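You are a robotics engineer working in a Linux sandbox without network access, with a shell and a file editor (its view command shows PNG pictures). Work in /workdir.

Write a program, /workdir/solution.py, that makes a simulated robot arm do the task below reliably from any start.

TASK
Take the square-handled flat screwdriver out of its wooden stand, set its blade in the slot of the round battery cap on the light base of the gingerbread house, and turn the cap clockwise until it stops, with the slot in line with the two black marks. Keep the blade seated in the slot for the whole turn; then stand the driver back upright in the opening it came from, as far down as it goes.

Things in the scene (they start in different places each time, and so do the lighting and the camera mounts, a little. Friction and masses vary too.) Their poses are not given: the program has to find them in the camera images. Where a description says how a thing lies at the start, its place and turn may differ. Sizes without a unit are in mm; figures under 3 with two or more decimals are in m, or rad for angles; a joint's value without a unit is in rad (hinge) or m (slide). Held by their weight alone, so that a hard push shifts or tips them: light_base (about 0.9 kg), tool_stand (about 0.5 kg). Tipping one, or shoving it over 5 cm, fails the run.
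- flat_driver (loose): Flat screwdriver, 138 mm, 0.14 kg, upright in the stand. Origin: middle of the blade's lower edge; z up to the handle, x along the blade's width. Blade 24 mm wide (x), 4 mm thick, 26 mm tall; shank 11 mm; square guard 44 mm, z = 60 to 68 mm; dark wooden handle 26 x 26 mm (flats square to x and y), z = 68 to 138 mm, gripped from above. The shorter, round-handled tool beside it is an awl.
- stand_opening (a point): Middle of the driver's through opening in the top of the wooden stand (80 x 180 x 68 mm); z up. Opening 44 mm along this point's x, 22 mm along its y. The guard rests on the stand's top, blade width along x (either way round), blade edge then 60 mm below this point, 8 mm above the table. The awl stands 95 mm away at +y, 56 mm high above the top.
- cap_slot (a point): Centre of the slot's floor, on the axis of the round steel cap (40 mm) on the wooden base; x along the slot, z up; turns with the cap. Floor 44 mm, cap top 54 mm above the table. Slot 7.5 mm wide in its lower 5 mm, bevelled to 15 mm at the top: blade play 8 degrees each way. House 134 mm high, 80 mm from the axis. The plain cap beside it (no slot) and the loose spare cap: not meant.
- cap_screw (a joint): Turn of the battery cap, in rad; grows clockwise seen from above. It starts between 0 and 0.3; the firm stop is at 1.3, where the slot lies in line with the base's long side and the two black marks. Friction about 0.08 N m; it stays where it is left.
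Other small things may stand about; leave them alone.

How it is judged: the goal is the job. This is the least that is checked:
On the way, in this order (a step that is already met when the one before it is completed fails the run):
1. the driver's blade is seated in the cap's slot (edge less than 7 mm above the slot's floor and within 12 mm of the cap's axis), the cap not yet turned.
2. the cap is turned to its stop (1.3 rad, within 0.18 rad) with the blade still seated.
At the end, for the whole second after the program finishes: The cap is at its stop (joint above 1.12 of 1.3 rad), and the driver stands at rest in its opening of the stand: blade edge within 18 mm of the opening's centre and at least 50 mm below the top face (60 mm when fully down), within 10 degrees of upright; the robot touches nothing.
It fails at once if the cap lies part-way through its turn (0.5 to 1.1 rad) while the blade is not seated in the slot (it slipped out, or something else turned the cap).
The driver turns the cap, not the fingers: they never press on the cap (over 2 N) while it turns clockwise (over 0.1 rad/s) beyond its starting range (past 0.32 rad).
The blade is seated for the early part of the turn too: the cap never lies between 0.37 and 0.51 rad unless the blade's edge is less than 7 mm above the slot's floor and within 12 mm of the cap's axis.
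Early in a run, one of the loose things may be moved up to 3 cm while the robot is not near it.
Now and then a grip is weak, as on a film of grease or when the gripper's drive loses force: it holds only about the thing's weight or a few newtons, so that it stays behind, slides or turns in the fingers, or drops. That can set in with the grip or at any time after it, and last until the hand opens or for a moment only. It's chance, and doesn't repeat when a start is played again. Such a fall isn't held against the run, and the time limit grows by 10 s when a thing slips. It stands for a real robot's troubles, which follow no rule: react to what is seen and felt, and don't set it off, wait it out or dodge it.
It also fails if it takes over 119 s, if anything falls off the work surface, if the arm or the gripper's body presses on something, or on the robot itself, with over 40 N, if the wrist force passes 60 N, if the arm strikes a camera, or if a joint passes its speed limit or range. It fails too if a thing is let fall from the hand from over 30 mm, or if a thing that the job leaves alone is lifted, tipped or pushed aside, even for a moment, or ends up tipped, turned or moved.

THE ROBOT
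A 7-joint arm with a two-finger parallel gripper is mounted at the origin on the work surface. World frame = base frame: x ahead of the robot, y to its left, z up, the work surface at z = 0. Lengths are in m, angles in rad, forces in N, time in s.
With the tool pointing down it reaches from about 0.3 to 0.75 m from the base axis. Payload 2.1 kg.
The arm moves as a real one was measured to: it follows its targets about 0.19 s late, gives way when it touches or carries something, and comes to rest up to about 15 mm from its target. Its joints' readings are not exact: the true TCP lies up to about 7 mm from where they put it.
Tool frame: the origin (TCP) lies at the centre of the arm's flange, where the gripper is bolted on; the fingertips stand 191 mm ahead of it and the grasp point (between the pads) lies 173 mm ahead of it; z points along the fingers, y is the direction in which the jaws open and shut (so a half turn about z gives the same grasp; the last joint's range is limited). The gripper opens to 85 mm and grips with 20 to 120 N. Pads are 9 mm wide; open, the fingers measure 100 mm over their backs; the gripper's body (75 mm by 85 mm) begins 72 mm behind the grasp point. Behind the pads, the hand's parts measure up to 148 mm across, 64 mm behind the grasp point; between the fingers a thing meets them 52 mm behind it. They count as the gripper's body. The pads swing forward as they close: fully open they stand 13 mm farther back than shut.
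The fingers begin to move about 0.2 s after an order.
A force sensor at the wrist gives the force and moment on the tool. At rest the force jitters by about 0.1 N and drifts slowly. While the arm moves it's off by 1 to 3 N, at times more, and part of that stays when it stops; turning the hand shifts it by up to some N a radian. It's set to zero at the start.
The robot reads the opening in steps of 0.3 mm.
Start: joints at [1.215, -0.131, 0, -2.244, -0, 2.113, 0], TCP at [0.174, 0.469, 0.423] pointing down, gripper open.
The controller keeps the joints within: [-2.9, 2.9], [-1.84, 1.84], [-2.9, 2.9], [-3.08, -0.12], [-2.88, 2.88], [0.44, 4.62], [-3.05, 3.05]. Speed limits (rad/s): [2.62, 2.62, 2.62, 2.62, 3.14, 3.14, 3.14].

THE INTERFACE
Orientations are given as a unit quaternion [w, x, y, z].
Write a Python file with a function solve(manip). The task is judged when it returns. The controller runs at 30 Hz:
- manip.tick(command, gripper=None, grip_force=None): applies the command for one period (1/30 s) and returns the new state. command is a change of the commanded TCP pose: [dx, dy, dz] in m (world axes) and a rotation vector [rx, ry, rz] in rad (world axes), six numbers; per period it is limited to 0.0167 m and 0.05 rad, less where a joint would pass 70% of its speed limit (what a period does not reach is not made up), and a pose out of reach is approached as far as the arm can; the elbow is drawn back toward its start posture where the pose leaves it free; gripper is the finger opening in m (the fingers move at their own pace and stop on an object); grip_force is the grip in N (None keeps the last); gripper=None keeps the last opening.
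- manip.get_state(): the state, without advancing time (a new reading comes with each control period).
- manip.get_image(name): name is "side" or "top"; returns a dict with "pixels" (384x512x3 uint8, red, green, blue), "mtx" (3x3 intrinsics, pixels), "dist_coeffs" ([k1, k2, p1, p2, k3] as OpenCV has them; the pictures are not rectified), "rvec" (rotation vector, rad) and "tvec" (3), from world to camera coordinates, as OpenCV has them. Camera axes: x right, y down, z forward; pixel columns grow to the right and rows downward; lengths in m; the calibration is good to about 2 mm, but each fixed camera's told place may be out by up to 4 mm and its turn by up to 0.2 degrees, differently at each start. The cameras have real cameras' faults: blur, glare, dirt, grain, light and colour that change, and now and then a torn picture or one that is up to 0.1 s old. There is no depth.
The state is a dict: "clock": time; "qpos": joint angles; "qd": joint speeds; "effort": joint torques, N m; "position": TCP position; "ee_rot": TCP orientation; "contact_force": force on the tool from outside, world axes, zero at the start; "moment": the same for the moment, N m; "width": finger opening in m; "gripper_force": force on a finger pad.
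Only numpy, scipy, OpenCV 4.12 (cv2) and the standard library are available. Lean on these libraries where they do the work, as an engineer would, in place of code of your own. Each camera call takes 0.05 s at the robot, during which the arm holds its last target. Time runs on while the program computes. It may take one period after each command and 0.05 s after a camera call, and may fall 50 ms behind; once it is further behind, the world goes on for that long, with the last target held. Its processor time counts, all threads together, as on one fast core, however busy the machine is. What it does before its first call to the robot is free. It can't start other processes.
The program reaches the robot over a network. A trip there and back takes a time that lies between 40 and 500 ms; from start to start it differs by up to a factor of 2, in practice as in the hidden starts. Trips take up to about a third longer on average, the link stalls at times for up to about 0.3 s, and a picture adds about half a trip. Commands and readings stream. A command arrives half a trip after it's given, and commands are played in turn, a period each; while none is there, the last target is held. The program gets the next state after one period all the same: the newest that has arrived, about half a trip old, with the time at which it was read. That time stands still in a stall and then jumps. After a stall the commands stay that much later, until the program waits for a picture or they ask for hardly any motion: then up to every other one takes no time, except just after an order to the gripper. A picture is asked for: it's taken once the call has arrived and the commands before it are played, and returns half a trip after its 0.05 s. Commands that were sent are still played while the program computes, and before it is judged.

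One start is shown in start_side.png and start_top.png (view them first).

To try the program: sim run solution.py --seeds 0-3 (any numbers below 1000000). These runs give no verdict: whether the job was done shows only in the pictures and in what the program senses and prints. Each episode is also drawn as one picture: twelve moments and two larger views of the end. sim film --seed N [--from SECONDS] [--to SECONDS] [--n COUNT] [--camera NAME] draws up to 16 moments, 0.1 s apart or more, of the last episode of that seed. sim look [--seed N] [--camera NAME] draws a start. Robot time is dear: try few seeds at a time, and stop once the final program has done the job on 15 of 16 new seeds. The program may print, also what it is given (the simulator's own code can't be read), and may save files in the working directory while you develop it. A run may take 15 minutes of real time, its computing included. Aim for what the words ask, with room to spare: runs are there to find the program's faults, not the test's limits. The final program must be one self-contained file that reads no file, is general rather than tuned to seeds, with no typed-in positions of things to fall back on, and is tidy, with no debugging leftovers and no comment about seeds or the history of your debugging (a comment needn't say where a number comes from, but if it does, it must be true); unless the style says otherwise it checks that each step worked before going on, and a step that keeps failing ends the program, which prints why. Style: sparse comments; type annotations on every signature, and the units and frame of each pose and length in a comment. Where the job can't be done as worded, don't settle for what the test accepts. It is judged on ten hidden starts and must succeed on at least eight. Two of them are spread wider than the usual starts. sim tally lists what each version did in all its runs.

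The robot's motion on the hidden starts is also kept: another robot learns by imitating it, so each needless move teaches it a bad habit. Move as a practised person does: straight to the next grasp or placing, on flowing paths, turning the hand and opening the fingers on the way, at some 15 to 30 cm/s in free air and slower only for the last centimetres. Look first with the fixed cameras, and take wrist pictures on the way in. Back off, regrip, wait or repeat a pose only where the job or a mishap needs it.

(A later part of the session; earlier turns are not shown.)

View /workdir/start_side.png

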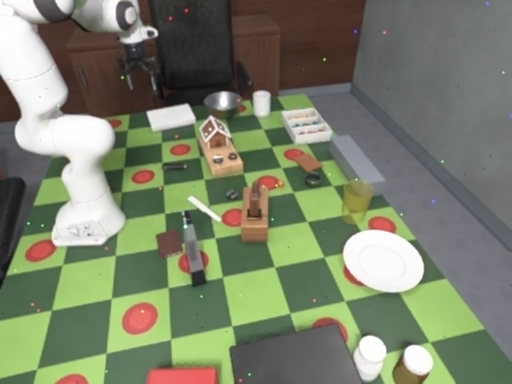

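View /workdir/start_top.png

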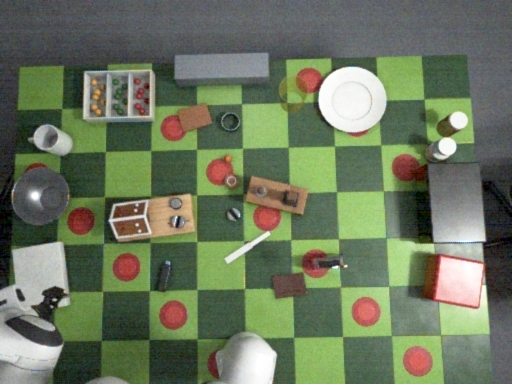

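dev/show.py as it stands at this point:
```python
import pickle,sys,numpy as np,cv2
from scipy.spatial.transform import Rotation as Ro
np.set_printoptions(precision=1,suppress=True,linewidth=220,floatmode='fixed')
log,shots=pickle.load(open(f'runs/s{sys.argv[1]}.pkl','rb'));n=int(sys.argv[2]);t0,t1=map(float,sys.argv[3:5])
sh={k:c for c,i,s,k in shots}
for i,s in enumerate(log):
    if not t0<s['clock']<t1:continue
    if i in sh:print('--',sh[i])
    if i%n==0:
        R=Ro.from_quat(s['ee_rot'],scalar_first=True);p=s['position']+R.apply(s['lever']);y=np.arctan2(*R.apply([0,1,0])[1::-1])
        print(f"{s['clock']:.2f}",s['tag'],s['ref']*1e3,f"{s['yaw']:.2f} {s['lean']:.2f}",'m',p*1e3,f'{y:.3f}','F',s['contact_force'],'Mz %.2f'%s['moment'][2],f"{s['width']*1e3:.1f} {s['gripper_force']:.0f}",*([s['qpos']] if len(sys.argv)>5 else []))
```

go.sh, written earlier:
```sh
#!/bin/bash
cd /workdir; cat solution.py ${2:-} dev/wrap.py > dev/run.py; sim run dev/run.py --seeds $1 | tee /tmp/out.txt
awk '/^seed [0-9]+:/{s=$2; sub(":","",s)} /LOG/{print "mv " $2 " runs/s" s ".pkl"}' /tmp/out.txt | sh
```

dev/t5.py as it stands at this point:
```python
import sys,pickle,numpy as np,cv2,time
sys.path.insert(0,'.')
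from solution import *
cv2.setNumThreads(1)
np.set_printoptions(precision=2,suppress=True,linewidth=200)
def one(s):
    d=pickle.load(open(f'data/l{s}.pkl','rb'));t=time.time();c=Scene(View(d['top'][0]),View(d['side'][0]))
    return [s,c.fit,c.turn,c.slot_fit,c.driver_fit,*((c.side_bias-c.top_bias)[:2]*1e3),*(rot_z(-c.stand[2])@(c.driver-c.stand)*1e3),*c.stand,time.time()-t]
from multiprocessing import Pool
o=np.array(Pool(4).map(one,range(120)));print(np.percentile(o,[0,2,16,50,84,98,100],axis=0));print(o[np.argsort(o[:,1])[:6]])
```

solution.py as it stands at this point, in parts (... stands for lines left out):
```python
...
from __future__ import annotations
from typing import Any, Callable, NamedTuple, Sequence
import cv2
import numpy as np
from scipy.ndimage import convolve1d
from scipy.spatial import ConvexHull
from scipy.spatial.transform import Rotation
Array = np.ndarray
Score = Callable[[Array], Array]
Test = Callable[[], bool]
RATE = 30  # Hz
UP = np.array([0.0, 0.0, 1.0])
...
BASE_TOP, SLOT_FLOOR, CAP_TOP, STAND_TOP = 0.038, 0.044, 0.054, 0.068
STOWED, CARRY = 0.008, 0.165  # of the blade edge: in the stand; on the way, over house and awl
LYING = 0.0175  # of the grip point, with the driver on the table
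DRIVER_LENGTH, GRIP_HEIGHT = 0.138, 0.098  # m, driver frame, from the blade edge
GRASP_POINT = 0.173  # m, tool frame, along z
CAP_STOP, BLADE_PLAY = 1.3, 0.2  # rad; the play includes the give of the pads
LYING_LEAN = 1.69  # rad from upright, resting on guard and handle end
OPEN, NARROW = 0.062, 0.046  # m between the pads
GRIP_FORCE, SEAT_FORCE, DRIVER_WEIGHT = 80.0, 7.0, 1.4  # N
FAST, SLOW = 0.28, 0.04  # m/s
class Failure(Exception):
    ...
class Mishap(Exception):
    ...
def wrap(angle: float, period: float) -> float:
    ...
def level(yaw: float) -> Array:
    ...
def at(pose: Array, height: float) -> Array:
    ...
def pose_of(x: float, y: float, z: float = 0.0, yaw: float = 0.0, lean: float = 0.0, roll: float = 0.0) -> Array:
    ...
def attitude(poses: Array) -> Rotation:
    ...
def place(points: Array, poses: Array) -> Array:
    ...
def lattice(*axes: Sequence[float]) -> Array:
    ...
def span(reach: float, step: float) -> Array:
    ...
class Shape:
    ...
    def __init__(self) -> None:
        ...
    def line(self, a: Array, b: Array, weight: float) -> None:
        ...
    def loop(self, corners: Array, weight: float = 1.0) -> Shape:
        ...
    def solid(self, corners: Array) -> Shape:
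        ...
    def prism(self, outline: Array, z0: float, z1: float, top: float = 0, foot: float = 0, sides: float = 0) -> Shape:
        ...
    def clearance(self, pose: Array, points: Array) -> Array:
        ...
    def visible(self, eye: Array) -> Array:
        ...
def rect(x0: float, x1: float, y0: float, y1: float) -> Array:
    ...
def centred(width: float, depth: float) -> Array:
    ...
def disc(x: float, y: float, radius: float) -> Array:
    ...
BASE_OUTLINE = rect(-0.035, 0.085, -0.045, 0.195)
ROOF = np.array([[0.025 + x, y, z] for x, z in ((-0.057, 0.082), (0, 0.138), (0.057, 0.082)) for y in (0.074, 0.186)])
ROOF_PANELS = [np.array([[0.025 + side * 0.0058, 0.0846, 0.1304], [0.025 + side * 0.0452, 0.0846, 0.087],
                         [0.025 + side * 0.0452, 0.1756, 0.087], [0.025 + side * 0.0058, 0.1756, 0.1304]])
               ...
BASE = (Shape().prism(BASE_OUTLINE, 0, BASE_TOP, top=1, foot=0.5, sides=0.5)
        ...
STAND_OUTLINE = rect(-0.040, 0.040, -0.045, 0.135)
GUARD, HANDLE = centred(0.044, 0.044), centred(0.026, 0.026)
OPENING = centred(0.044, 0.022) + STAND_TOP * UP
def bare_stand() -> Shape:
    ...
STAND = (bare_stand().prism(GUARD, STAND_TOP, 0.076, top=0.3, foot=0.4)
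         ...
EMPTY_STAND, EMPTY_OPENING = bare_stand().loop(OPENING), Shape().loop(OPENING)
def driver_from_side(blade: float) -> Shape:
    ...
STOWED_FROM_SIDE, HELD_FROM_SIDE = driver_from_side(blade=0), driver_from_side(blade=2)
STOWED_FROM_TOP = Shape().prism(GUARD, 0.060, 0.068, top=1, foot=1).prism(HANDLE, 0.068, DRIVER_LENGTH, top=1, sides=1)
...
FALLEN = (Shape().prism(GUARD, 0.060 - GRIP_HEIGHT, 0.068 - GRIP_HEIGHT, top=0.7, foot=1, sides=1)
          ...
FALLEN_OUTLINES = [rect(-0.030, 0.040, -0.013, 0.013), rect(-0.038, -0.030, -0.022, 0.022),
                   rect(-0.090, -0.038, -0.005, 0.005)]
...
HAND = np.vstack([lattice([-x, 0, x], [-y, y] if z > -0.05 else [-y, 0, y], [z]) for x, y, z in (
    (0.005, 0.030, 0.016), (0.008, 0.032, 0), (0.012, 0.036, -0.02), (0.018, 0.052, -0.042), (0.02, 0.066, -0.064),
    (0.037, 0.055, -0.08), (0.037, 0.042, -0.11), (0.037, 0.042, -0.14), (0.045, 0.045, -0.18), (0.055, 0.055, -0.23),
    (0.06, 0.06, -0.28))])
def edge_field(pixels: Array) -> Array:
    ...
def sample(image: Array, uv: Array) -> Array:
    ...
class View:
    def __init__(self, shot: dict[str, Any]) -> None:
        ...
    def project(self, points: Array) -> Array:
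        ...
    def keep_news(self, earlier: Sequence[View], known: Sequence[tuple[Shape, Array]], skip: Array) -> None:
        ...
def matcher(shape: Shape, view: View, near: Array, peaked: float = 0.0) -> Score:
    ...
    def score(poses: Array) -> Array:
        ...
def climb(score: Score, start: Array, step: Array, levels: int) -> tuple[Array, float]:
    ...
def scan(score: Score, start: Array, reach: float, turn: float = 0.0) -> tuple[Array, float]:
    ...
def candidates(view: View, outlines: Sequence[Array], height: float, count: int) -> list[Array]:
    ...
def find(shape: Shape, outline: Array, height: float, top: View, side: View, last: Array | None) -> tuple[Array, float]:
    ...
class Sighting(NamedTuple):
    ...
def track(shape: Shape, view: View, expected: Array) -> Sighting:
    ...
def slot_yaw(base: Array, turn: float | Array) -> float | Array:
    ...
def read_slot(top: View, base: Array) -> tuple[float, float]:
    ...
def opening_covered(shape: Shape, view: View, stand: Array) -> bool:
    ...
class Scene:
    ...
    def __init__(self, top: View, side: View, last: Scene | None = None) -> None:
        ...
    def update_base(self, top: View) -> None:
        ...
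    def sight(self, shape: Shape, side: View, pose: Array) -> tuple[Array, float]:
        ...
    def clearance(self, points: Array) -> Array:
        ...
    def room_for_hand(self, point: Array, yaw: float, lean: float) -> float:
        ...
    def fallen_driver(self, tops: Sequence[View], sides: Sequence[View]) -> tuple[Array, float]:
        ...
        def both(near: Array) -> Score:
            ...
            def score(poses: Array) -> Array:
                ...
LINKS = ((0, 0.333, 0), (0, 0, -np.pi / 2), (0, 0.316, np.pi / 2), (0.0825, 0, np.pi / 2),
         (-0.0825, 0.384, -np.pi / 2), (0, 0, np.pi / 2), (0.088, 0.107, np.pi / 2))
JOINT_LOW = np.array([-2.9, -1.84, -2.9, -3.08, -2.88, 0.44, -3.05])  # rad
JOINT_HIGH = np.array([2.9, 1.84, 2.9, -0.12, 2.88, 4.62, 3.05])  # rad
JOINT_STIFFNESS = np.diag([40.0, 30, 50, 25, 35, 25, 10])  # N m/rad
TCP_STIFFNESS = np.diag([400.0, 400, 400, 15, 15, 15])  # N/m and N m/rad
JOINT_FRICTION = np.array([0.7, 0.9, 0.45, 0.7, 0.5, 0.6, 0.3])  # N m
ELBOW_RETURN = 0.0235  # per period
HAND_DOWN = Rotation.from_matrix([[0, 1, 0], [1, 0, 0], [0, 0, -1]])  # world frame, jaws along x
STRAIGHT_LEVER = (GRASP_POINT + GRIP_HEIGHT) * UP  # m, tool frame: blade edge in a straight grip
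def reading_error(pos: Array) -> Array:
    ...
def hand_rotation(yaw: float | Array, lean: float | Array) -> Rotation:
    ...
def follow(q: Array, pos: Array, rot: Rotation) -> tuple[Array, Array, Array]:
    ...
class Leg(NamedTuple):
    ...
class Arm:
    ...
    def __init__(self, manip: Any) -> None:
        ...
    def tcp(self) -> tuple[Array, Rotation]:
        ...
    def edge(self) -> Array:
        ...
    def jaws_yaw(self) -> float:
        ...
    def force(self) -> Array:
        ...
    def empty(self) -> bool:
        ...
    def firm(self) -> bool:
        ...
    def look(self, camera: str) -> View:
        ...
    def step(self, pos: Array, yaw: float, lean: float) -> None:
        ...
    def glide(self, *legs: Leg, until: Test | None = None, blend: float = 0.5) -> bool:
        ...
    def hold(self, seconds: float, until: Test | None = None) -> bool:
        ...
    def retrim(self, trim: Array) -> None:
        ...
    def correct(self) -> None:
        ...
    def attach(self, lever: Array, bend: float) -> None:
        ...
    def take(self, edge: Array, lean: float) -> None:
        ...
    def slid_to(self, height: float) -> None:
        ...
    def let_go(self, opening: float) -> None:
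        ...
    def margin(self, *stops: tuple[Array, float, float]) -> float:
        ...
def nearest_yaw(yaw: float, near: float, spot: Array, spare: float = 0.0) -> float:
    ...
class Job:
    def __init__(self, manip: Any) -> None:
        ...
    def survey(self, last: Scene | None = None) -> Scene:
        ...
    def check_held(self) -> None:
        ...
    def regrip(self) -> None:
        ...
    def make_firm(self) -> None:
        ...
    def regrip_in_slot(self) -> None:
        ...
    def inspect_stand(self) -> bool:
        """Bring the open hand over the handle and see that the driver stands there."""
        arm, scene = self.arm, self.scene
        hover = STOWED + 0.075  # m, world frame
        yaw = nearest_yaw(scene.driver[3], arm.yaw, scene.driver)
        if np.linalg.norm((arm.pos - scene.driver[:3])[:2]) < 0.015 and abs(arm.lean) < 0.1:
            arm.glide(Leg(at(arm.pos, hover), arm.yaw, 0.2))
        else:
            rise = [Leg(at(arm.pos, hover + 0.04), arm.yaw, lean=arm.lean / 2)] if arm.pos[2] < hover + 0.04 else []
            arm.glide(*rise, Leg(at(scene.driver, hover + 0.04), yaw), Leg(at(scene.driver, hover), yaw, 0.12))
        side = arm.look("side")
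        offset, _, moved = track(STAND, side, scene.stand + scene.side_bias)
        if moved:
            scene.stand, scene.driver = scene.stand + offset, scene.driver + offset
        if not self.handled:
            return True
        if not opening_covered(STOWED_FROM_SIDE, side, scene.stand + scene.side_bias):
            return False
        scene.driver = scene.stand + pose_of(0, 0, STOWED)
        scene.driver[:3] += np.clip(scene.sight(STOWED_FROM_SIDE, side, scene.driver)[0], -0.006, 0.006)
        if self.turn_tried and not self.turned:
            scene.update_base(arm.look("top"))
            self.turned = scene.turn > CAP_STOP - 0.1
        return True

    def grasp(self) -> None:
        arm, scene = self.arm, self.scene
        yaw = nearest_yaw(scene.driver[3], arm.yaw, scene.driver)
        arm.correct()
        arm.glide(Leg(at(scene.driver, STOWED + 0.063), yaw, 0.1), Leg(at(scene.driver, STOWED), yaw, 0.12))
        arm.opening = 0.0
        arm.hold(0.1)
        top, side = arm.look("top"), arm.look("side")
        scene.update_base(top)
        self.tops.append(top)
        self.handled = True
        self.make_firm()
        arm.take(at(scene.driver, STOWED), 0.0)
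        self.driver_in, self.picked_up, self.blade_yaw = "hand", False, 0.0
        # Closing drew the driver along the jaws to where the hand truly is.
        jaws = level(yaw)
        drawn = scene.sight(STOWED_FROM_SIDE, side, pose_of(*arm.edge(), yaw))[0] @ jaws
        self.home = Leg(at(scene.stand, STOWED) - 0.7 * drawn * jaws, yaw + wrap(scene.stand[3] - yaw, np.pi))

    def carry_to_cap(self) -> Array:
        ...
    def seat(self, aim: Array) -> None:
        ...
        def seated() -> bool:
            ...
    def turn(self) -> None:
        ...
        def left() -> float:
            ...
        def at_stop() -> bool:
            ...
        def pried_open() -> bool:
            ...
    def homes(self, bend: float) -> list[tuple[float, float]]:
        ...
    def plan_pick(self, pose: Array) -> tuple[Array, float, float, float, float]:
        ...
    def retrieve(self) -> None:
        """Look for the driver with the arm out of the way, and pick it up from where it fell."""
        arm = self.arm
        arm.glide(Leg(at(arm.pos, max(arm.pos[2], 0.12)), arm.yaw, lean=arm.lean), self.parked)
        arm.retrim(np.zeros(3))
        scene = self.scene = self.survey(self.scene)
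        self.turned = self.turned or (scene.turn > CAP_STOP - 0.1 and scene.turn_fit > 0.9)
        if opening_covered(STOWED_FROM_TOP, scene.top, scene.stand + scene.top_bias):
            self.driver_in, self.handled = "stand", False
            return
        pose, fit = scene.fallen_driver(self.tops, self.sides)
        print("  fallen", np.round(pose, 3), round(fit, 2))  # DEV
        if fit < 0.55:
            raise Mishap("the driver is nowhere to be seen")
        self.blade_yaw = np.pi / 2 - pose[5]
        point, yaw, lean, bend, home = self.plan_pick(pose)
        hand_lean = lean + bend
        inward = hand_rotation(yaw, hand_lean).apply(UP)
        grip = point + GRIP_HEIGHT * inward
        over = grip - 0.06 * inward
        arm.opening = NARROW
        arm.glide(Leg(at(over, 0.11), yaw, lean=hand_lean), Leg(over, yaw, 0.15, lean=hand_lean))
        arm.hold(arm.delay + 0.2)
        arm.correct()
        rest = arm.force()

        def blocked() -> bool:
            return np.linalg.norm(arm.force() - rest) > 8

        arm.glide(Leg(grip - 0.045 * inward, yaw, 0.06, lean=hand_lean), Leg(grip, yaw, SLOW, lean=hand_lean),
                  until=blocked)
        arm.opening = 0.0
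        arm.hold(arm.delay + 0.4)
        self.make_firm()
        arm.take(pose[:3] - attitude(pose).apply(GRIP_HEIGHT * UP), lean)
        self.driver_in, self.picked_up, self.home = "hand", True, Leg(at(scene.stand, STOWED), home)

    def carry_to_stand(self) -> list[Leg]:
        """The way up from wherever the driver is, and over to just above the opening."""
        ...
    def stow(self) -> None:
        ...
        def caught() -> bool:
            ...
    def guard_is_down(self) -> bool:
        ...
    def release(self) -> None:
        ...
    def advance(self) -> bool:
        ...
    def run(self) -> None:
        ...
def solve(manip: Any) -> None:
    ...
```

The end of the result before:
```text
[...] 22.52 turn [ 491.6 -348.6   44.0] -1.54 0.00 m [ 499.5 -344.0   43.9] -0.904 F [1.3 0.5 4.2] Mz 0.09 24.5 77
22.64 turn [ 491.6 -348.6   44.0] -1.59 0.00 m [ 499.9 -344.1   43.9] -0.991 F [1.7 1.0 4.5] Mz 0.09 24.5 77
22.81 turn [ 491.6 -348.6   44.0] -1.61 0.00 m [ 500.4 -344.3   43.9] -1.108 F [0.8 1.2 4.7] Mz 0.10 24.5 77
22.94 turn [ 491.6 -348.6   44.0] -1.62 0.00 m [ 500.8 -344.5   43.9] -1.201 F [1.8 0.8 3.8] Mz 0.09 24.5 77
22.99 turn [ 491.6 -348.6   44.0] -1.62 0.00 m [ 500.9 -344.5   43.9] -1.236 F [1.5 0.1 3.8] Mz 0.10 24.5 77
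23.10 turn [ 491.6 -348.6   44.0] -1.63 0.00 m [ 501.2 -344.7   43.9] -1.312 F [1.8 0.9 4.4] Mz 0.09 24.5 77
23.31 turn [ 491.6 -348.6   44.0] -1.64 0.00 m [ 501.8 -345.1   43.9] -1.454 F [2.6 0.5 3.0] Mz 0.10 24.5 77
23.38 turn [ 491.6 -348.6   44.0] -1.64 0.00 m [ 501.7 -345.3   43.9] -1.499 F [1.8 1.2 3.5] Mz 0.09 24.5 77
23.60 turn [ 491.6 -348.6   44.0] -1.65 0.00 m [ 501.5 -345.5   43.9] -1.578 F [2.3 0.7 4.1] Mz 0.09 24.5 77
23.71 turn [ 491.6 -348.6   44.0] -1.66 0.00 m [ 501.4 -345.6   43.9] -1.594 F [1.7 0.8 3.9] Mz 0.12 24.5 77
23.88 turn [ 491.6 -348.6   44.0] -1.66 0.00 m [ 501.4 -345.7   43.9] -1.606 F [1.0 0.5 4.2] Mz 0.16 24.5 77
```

```bash
cd /workdir && dev/go.sh 30 dev/i_slot.py | grep -v -E 'track|LOG|error|drawn|printed|covered'; dev/go.sh 35 dev/i_out.py | grep -v -E 'track|LOG|error|drawn|printed|covered'; ls -t pics | head -3
```

```text
seed 30: stopped at 30.02 s: the arm or the gripper's body pressed on something with over 40 N (gripper body/arm wrist3 on crystal_award_near0_c1) (30.02 s, 1.19 s of it while the program computed)
  peaks (forces smoothed over 0.04 s; joint_speed as a share of its limit): {'wrist_N': 34.06, 'joint_speed': 0.46}
    scene [ 0.539 -0.266  0.094] [ 0.456  0.283 -0.393] [1.21 0.14 0.99]
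    The grip is weak; gripping again.
      sight [-0.2 -0.5  0. ] 0.59
      sight [-0.2  0.7  0. ] 0.47
      seat 0.0 True vs aim [-1.  -0.7  0. ] [-2.   0.1 16.2]
      stop True 0.082 -0.02 [-0.9  2.2  0.2]
    INJECT 18.0
    Mishap at 20 s: the driver slipped out of the fingers.
    scene [ 0.556 -0.254  0.094] [ 0.456  0.284 -0.393] [1.05 1.3  0.98]
      fallen [ 0.402 -0.263  0.018  3.205  1.69   1.571] 1.59
      plan [-4.65 -1.69  0.8  -3.53] 0.059
1 run
seed 35: ran (105.93 s, 2.4 s of it while the program computed)
  peaks (forces smoothed over 0.04 s; joint_speed as a share of its limit): {'wrist_N': 21.13, 'joint_speed': 0.61}
    scene [0.597 0.039 0.45 ] [ 0.457 -0.374  0.415] [1.31 0.14 0.99]
      sight [-4.4  0.6  0. ] 0.55
    INJECT 11.5
    Mishap at 13 s: the driver slipped out of the fingers.
    scene [0.617 0.033 0.453] [ 0.457 -0.374  0.413] [1.22 0.12 0.99]
      fallen [ 0.564 -0.051  0.018  1.313  1.69   1.571] 1.23
      plan [-0.26 -1.69  0.8  -2.73] 0.002
      stow [ 19.6 -36.1  65.4] [-2.9 -0.6 20. ]
      sight [-0.1  4.5  0. ] -0.05
      sight [-0.9 17.6  0. ] 0.04
      stow [  8.9 -17.6  67.6] [-2.2  0.6 13.2]
      sight [-1.2  0.1  0. ] 0.39
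      sight [-2.3 14.5  0. ] 0.13
    Mishap at 48 s: the driver is not in the stand.
    scene [0.609 0.033 0.463] [ 0.457 -0.374  0.413] [1.22 0.12 0.99]
      fallen [ 0.565 -0.502  0.019  3.003  1.69   0.   ] 1.06
      plan [-4.85 -1.69  1.05 -4.3 ] 0.021
      stow [ 1.7 -0.5  7.8] [1.4 1.6 2.9]
      sight [ 3.8 -1.7  0. ] 0.63
      sight [4.8 0.8 0. ] 0.56
      sight [-3.2 -2.8  0. ] 0.37
      seat 0.0 True vs aim [-0.9 -1.9  0.1] [0.1 1.  7.5]
      stop True 0.124 -0.031 [ 0.5  3.2 -0.1]
      stow [-2.7 -3.3  2. ] [-0.8  0.3 -2.1]
      sight [-0.9 -2.1  0. ] 0.77
    Done: the cap is at its stop and the driver is back in the stand.
    END base yaw -0.025 fit 1.56 slot [1.34 0.97]
1 run
film_53_35.png
film_52_30.png
film_51_34.png
```

View /workdir/pics/film_52_30.png

View /workdir/pics/film_53_35.png

```bash
cd /workdir && python dev/show.py 35 10 24 48 q| cut -c1-170
```

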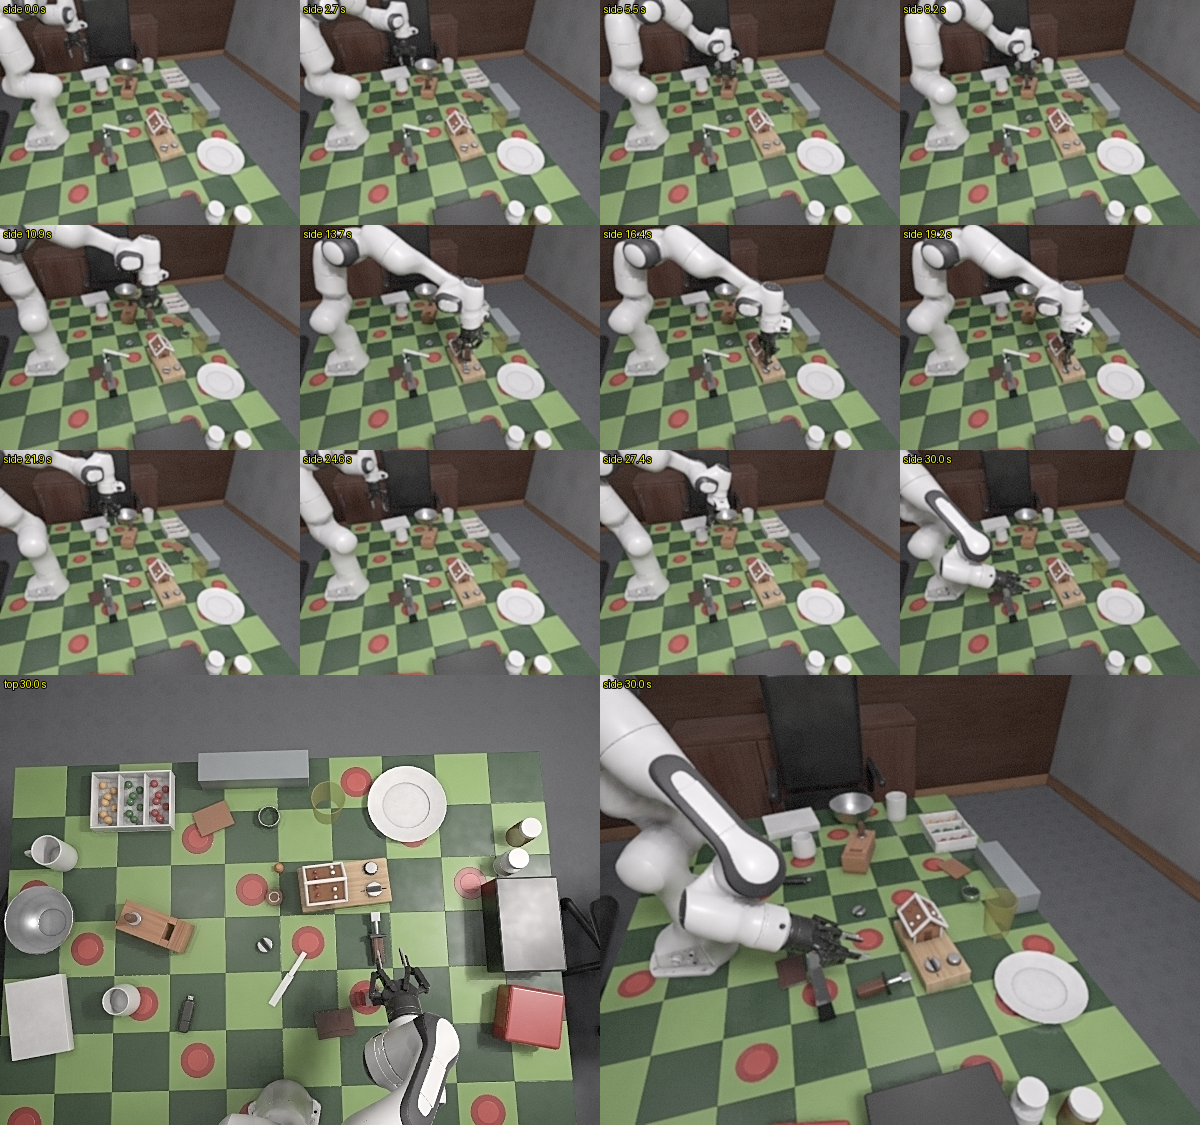

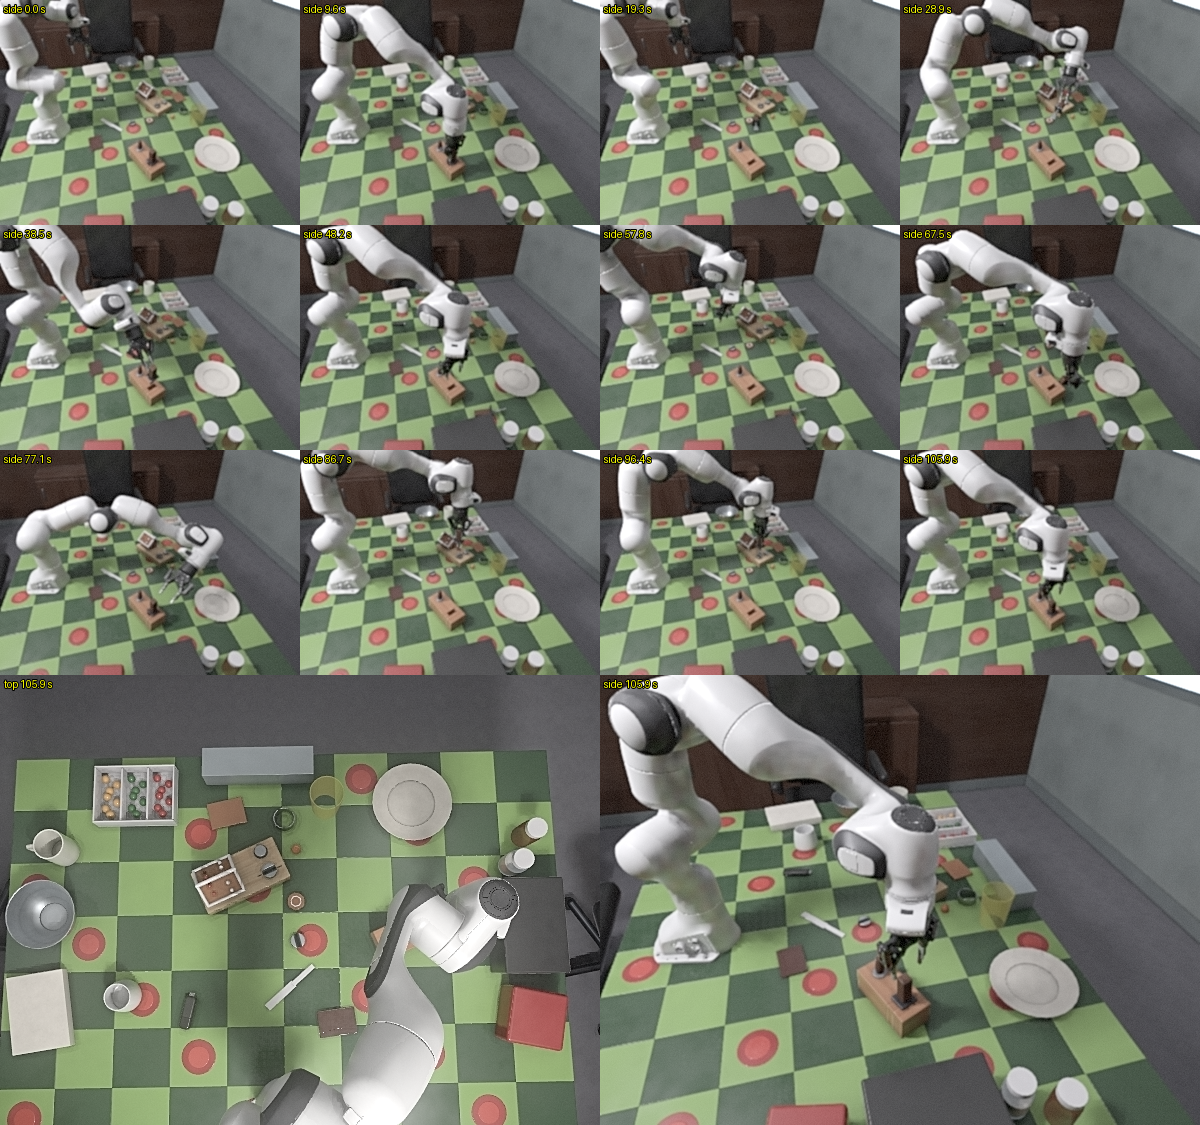

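```text
24.28 retrieve [ 550.8 -101.7  -17.4] -0.26 -0.89 m [562.8 -90.2   5.4] -0.263 F [ 0.7 -1.2  1.8] Mz 0.12 45.9 0 [ 0.5  0.8 -0.3 -1.6 -0.6  1.8 -0.7]
24.56 retrieve [ 548.2 -111.7  -25.9] -0.26 -0.89 m [562.7 -90.2   5.2] -0.264 F [-0.5 -2.1  5.3] Mz 0.03 45.9 0 [ 0.5  0.8 -0.3 -1.6 -0.6  1.8 -0.7]
24.86 retrieve [ 545.5 -121.8  -34.2] -0.26 -0.89 m [566.9 -92.8  -1.8] -0.255 F [ 2.2 -2.0  7.4] Mz 0.25 45.9 0 [ 0.5  0.8 -0.3 -1.7 -0.6  1.8 -0.7]
25.27 retrieve [ 543.7 -128.7  -40.1] -0.26 -0.89 m [ 562.6 -101.2  -17.4] -0.248 F [ 2.7 -0.1  7.7] Mz 0.13 45.9 0 [ 0.5  0.8 -0.3 -1.7 -0.6  1.9 -0.7]
25.52 retrieve [ 543.7 -128.7  -40.1] -0.26 -0.89 m [ 565.4 -100.8  -19.7] -0.243 F [ 1.0  3.2 14.0] Mz -0.03 45.9 0 [ 0.5  0.8 -0.3 -1.7 -0.6  1.9 -0.7]
25.94 retrieve [ 543.7 -128.7  -40.1] -0.26 -0.89 m [ 570.3 -100.8  -23.6] -0.235 F [ 1.4  6.9 18.1] Mz -0.15 45.9 0 [ 0.5  0.8 -0.3 -1.7 -0.6  1.9 -0.7]
26.25 retrieve [ 543.7 -128.7  -40.1] -0.26 -0.89 m [ 569.7 -102.5  -23.6] -0.237 F [ 2.4  6.5 18.5] Mz -0.02 21.4 75 [ 0.5  0.8 -0.3 -1.7 -0.6  1.9 -0.7]
26.60 retrieve [ 543.7 -128.7  -40.1] -0.26 -0.89 m [ 569.0 -104.6  -23.1] -0.239 F [ 3.4  5.7 16.3] Mz 0.02 21.1 76 [ 0.5  0.8 -0.3 -1.7 -0.6  1.9 -0.7]
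26.92 stow [ 529.9 -158.9    8.6] -0.26 -1.71 m [ 557.8 -144.9   29.5] -0.239 F [ 3.3  5.9 16.3] Mz 0.04 21.1 76 [ 0.5  0.8 -0.3 -1.7 -0.6  1.9 -0.7]
27.27 stow [ 529.9 -158.9   45.0] -0.26 -1.71 m [ 557.7 -144.9   29.5] -0.239 F [ 2.8  6.0 16.4] Mz 0.03 21.1 76 [ 0.5  0.8 -0.3 -1.7 -0.6  1.9 -0.7]
27.56 stow [ 529.6 -159.6  131.2] -0.27 -1.70 m [ 557.5 -145.2   29.7] -0.240 F [ 2.6  6.2 15.2] Mz -0.03 21.1 76 [ 0.5  0.8 -0.3 -1.7 -0.6  1.9 -0.7]
27.94 stow [ 523.2 -178.4  164.9] -0.48 -1.56 m [ 547.2 -152.9   35.6] -0.251 F [-0.1  0.9 -2.8] Mz 0.01 21.1 76 [ 0.5  0.7 -0.3 -1.7 -0.6  1.9 -0.7]
28.27 stow [ 513.3 -207.8  165.0] -0.82 -1.32 m [ 540.5 -156.5   93.1] -0.268 F [-0.2  0.3 -3.6] Mz 0.02 21.1 76 [ 0.5  0.6 -0.3 -1.7 -0.6  1.8 -0.8]
28.62 stow [ 503.3 -237.2  165.0] -1.16 -1.09 m [ 532.3 -162.5  163.0] -0.366 F [-1.3  2.1 -2.9] Mz -0.07 21.1 76 [ 0.5  0.5 -0.4 -1.7 -0.5  1.7 -0.8]
28.94 stow [ 493.4 -266.6  165.0] -1.49 -0.86 m [ 522.8 -199.3  168.6] -0.672 F [ 1.8  0.2 -3.2] Mz 0.02 21.1 76 [ 0.3  0.5 -0.4 -1.5 -0.3  1.7 -0.9]
29.26 stow [ 483.4 -296.0  165.0] -1.83 -0.62 m [ 515.0 -234.2  163.6] -0.985 F [ 0.9  0.7 -2.9] Mz 0.01 21.1 76 [ 0.1  0.5 -0.4 -1.5 -0.1  1.7 -0.8]
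29.61 stow [ 473.4 -325.5  165.0] -2.17 -0.39 m [ 513.4 -273.3  163.7] -1.335 F [-0.7  0.5 -1.8] Mz 0.01 21.1 76 [-0.0  0.4 -0.4 -1.5  0.1  1.8 -0.7]
29.93 stow [ 463.5 -354.8  164.9] -2.50 -0.16 m [ 505.6 -307.1  164.9] -1.655 F [-0.3  0.3 -1.3] Mz -0.00 21.1 76 [-0.1  0.2 -0.4 -1.8  0.1  2.1 -0.5]
30.28 stow [ 457.1 -373.7  141.0] -2.72 -0.01 m [ 493.9 -339.2  163.9] -2.030 F [-0.5  0.7 -1.6] Mz -0.03 21.1 76 [-0.2  0.0 -0.4 -2.1  0.0  2.5 -0.2]
30.61 stow [ 456.8 -374.4   92.1] -2.73 0.00 m [ 480.1 -350.4  161.6] -2.303 F [-0.2  2.2 -2.8] Mz -0.03 21.1 76 [-0.3 -0.1 -0.3 -2.4 -0.3  2.8  0.3]
30.89 stow [ 456.8 -374.4   88.0] -2.73 0.00 m [ 475.6 -353.1  161.7] -2.444 F [-1.4  0.6 -2.6] Mz 0.00 21.1 76 [-0.5 -0.2 -0.1 -2.5 -0.6  2.8  0.8]
31.27 stow [ 456.8 -374.4   88.0] -2.73 0.00 m [ 470.6 -366.7  143.5] -2.617 F [-0.3  2.0 -2.1] Mz 0.01 21.1 76 [-0.7 -0.2  0.1 -2.5 -1.2  2.9  1.5]
31.60 stow [ 456.8 -374.4   88.0] -2.73 0.00 m [ 460.4 -369.0   87.1] -2.716 F [-0.9  1.2 -4.2] Mz -0.04 21.1 76 [-0.8 -0.1  0.2 -2.5 -1.6  2.8  2.0]
31.94 stow [ 456.8 -374.4   88.0] -2.73 0.00 m [ 466.2 -372.3   82.0] -2.725 F [-0.6  1.4 -2.2] Mz -0.00 21.1 76 [-0.8 -0.0  0.2 -2.5 -1.6  2.8  2.0]
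32.23 stow [ 460.1 -372.9   82.5] -2.73 0.00 m [ 466.7 -373.5   83.1] -2.725 F [-0.5  1.1 -2.0] Mz -0.02 21.1 76 [-0.8 -0.0  0.2 -2.5 -1.6  2.8  2.0]
32.60 stow [ 457.1 -374.3   71.5] -2.73 0.00 m [ 466.8 -373.3   83.1] -2.725 F [-0.3  1.1 -2.0] Mz -0.01 21.1 76 [-0.8 -0.0  0.1 -2.5 -1.6  2.8  2.0]
32.95 stow [ 456.8 -374.4   51.7] -2.73 0.00 m [ 466.8 -373.4   83.2] -2.725 F [-0.5  1.3 -2.0] Mz -0.00 21.1 76 [-0.7 -0.0  0.1 -2.5 -1.6  2.8  2.0]
33.27 stow [ 456.8 -374.4   31.7] -2.73 0.00 m [ 465.8 -375.9   81.8] -2.724 F [-0.7  1.0 -2.0] Mz -0.02 21.1 76 [-0.7 -0.0  0.1 -2.5 -1.6  2.8  2.0]
33.58 stow [ 456.8 -374.4   12.1] -2.73 0.00 m [ 465.5 -380.1   75.2] -2.726 F [-1.8  1.7  4.7] Mz -0.16 21.1 77 [-0.7 -0.0  0.1 -2.5 -1.7  2.8  2.1]
33.91 stow [ 456.8 -374.4    7.6] -2.73 0.00 m [ 469.4 -388.5   75.2] -2.727 F [-3.1  2.1 11.7] Mz -0.40 21.1 77 [-0.7 -0.0  0.1 -2.5 -1.8  2.7  2.2]
34.24 stow [ 456.8 -374.4    7.6] -2.73 0.00 m [ 474.9 -399.6   74.7] -2.729 F [-4.0  0.9 18.3] Mz -0.65 21.1 76 [-0.7  0.0  0.1 -2.4 -1.9  2.7  2.3]
34.61 stow [ 456.8 -374.4    7.6] -2.73 0.00 m [ 482.1 -409.7   73.7] -2.732 F [-2.5 -0.9 20.3] Mz -0.63 20.8 77 [-0.7  0.0  0.1 -2.4 -1.9  2.7  2.3]
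34.89 stow [ 456.8 -374.4    7.6] -2.73 0.00 m [ 482.7 -411.2   73.4] -2.732 F [-2.8 -0.6 20.0] Mz -0.62 20.8 78 [-0.7  0.0  0.1 -2.4 -1.9  2.7  2.3]
35.26 stow [ 456.8 -374.4    7.6] -2.73 0.00 m [ 482.7 -411.2   73.4] -2.732 F [-2.9 -0.6 20.0] Mz -0.62 20.8 78 [-0.7  0.0  0.1 -2.4 -1.9  2.7  2.3]
35.59 stow [ 456.8 -374.4    7.6] -2.73 0.00 m [ 482.7 -411.2   73.4] -2.732 F [-2.9 -0.6 20.0] Mz -0.63 20.8 78 [-0.7  0.0  0.1 -2.4 -1.9  2.7  2.3]
-- side
36.93 stow [ 456.8 -374.4   14.6] -2.73 0.00 m [ 482.8 -411.2   73.4] -2.732 F [-2.9 -0.6 20.2] Mz -0.62 20.8 78 [-0.7  0.0  0.1 -2.4 -1.9  2.7  2.3]
37.26 stow [ 456.8 -374.4   47.6] -2.73 0.00 m [ 482.8 -411.2   73.4] -2.732 F [-2.9 -0.6 20.0] Mz -0.62 20.8 78 [-0.7  0.0  0.1 -2.4 -1.9  2.7  2.3]
37.62 stow [ 456.8 -374.4   80.1] -2.73 0.00 m [ 482.9 -411.0   73.7] -2.731 F [-2.7  0.1 17.2] Mz -0.57 20.8 77 [-0.7  0.0  0.1 -2.4 -1.9  2.7  2.3]
37.86 stow [ 456.8 -374.4   85.4] -2.73 0.00 m [ 478.3 -400.9   75.2] -2.728 F [-1.6  0.9  8.8] Mz -0.26 20.6 77 [-0.7  0.0  0.1 -2.4 -1.9  2.7  2.2]
38.27 stow [ 456.7 -374.1   85.4] -2.73 0.00 m [ 466.9 -381.1   76.6] -2.726 F [-0.1  1.2 -3.3] Mz -0.02 20.6 77 [-0.7 -0.0  0.1 -2.5 -1.7  2.8  2.1]
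38.57 stow [ 454.7 -369.5   82.5] -2.73 0.00 m [ 463.7 -379.2   88.2] -2.726 F [-0.3  0.9 -2.0] Mz -0.02 20.6 77 [-0.7 -0.1  0.1 -2.5 -1.6  2.8  2.0]
38.88 stow [ 454.4 -369.0   72.9] -2.73 0.00 m [ 462.2 -378.0   88.7] -2.725 F [-0.6  1.0 -2.5] Mz -0.01 20.6 77 [-0.7 -0.1  0.1 -2.5 -1.6  2.8  2.0]
39.23 stow [ 454.4 -369.0   62.9] -2.73 0.00 m [ 461.6 -375.7   87.3] -2.723 F [-0.5  0.8 -1.9] Mz -0.02 20.6 77 [-0.7 -0.1  0.0 -2.5 -1.6  2.8  2.0]
39.60 stow [ 454.4 -369.0   52.9] -2.73 0.00 m [ 459.8 -369.8   81.1] -2.725 F [-0.5  1.6 -1.7] Mz 0.00 20.6 77 [-0.7 -0.1  0.0 -2.5 -1.6  2.8  2.0]
39.94 stow [ 454.4 -369.0   42.9] -2.73 0.00 m [ 461.1 -372.8   77.8] -2.725 F [-1.0  1.3  2.4] Mz -0.08 20.6 77 [-0.7 -0.0  0.0 -2.5 -1.7  2.8  2.1]
40.27 stow [ 454.4 -369.0   32.9] -2.73 0.00 m [ 464.1 -378.2   77.4] -2.725 F [-1.6  0.8  5.8] Mz -0.19 20.6 77 [-0.7 -0.0  0.0 -2.5 -1.7  2.7  2.1]
40.56 stow [ 454.4 -369.0   31.9] -2.73 0.00 m [ 466.4 -382.6   77.0] -2.724 F [-2.0  1.5  8.9] Mz -0.26 20.6 77 [-0.7 -0.0  0.0 -2.5 -1.8  2.7  2.2]
40.94 stow [ 454.4 -369.0   31.9] -2.73 0.00 m [ 469.7 -388.9   76.2] -2.724 F [-2.2  1.0 12.5] Mz -0.35 20.6 76 [-0.7 -0.0  0.0 -2.5 -1.8  2.7  2.2]
41.28 stow [ 454.4 -369.0   31.9] -2.73 0.00 m [ 472.0 -392.3   75.7] -2.724 F [-2.2  0.6 13.1] Mz -0.37 20.6 76 [-0.7 -0.0  0.0 -2.5 -1.8  2.7  2.2]
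41.58 stow [ 454.4 -369.0   31.9] -2.73 0.00 m [ 472.0 -392.5   75.6] -2.723 F [-2.3  0.5 13.2] Mz -0.37 20.6 76 [-0.6 -0.0  0.0 -2.5 -1.8  2.7  2.2]
41.95 stow [ 454.4 -369.0   31.9] -2.73 0.00 m [ 472.1 -392.5   75.6] -2.723 F [-2.3  0.6 13.2] Mz -0.37 20.6 76 [-0.6 -0.0  0.0 -2.5 -1.8  2.7  2.2]
42.27 stow [ 454.4 -369.0   31.9] -2.73 0.00 m [ 472.1 -392.5   75.6] -2.723 F [-2.3  0.5 13.1] Mz -0.37 20.6 76 [-0.6 -0.0  0.0 -2.5 -1.8  2.7  2.2]
-- side
43.45 release [ 454.4 -369.0   42.0] -2.73 0.00 m [ 472.1 -392.5   75.6] -2.723 F [-2.3  0.5 13.1] Mz -0.38 20.6 76 [-0.6 -0.0  0.0 -2.5 -1.8  2.7  2.2]
43.78 release [ 454.4 -369.0   71.2] -2.73 0.00 m [ 472.1 -392.5   75.6] -2.723 F [-2.2  0.5 13.2] Mz -0.38 20.6 76 [-0.6 -0.0  0.0 -2.5 -1.8  2.7  2.2]
44.12 release [ 473.4 -412.3  120.3] -2.73 0.82 m [ 489.2 -432.2  126.7] -2.725 F [-2.1  1.7  8.3] Mz -0.26 20.6 77 [-0.6 -0.0  0.0 -2.5 -1.8  2.7  2.2]
44.38 release [ 472.1 -409.3  123.3] -2.73 0.82 m [ 485.2 -422.2  127.1] -2.724 F [-0.5  1.3  0.1] Mz 0.01 20.6 77 [-0.6 -0.0  0.0 -2.5 -1.7  2.7  2.1]
44.73 release [ 460.3 -382.3  150.8] -2.73 0.82 m [ 479.2 -417.1  125.3] -2.726 F [-0.2  1.0 -0.6] Mz -0.01 35.3 0 [-0.6 -0.0  0.0 -2.5 -1.7  2.8  2.1]
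45.01 release [ 453.0 -365.6  167.8] -2.73 0.82 m [ 478.2 -416.4  124.1] -2.727 F [-0.5  0.7 -0.7] Mz -0.02 62.0 0 [-0.6 -0.0  0.0 -2.5 -1.7  2.8  2.1]
45.42 inspect_stand [ 453.1 -365.8  166.9] -2.73 0.80 m [ 477.3 -397.8  137.3] -2.722 F [ 1.1  1.4 -1.1] Mz -0.01 62.0 0 [-0.6 -0.1  0.0 -2.5 -1.6  2.8  2.0]
45.75 inspect_stand [ 454.8 -370.0  156.5] -2.73 0.61 m [ 468.2 -372.0  167.4] -2.720 F [-0.1  1.4 -0.4] Mz -0.00 62.0 0 [-0.6 -0.2  0.0 -2.6 -1.4  2.7  1.9]
46.06 inspect_stand [ 457.0 -375.1  143.7] -2.72 0.38 m [ 460.7 -366.1  173.1] -2.721 F [-0.5  1.4 -0.7] Mz -0.02 62.0 0 [-0.6 -0.3  0.1 -2.6 -1.4  2.7  1.8]
46.44 inspect_stand [ 459.2 -380.3  130.8] -2.72 0.14 m [ 454.3 -368.7  165.9] -2.735 F [-0.8  1.8  0.6] Mz -0.03 62.0 0 [-0.6 -0.3 -0.0 -2.6 -1.1  2.7  1.5]
46.77 inspect_stand [ 460.6 -383.4  107.2] -2.72 0.00 m [ 453.6 -378.2  157.6] -2.736 F [ 0.0  2.7 -0.6] Mz -0.02 62.0 0 [-0.5 -0.2 -0.1 -2.5 -0.6  2.6  1.0]
47.07 inspect_stand [ 460.6 -383.4   83.7] -2.72 0.00 m [ 451.7 -381.2  146.8] -2.732 F [-1.1  0.9 -0.8] Mz -0.01 62.0 0 [-0.5 -0.1 -0.2 -2.3 -0.2  2.4  0.7]
```

```bash
cd /workdir && python - <<'EOF'
s=open('solution.py').read()
def rep(a,b):
    global s
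    assert s.count(a)==1,(s.count(a),a)
    s=s.replace(a,b)
rep('''        arm.hold(arm.delay + 0.4)
        self.make_firm()
''','''        arm.hold(arm.delay + 0.4)
        if arm.state["width"] < 0.023:
            arm.let_go(NARROW)
            arm.hold(0.3)
            raise Mishap("the pads did not close on the fallen driver's handle")
        self.make_firm()
''')
rep('''        arm, scene = self.arm, self.scene
        side = arm.look("side")
        down, caught''','''        arm, scene = self.arm, self.scene
        if arm.edge()[2] > STOWED + DRIVER_LENGTH - GRIP_HEIGHT + 0.01:
            return False
        side = arm.look("side")
        down, caught''')
open('solution.py','w').write(s)
EOF
cat > dev/t9.py <<'EOF'
import pickle,sys,time;sys.path.insert(0,'.')
from solution import *
R=[]
for s in range(120):
    d=pickle.load(open(f'data/l{s}.pkl','rb'));sc=Scene(View(d['top'][0]),View(d['side'][0]))
    R.append([s,sc.fit,sc.turn,sc.turn_fit,*sc.base[[0,1,3]],*sc.stand[[0,1,3]]])
R=np.array(R);np.set_printoptions(precision=2,suppress=True,linewidth=200)
print(np.percentile(R,[0,2,10,50,90,98,100],axis=0));print(R[(R[:,3]<.92)|(R[:,2]<-.03)|(R[:,2]>.33)|(R[:,1]<.95)])
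EOF
python dev/t9.py
```

```text
[[  0.     0.88  -0.02   0.87   0.37  -0.43  -0.5    0.42  -0.41  -0.51]
 [  2.38   0.95   0.     0.93   0.4   -0.41  -0.48   0.43  -0.4   -0.49]
 [ 11.9    1.07   0.02   0.95   0.42  -0.36  -0.42   0.45  -0.35  -0.41]
 [ 59.5    1.22   0.14   0.98   0.5    0.04  -0.03   0.53  -0.17   0.01]
 [107.1    1.33   0.28   0.99   0.6    0.22   0.36   0.62   0.24   0.42]
 [116.62   1.36   0.3    0.99   0.62   0.27   0.48   0.65   0.31   0.49]
 [119.     1.38   0.34   1.     0.64   0.29   0.49   0.68   0.32   0.5 ]]
[[ 18.     0.88   0.28   0.99   0.44   0.14  -0.41   0.6   -0.34   0.07]
 [ 66.     1.38   0.26   0.91   0.48   0.08   0.12   0.45  -0.17  -0.07]
 [ 76.     0.92   0.26   0.98   0.43   0.03   0.15   0.56  -0.25  -0.36]
 [ 99.     1.31   0.02   0.87   0.58   0.1    0.47   0.59  -0.25   0.06]
 [100.     0.89   0.2    0.98   0.51  -0.19  -0.45   0.52   0.3    0.41]
 [103.     1.23   0.34   0.93   0.5    0.2    0.36   0.53  -0.23   0.17]]
```

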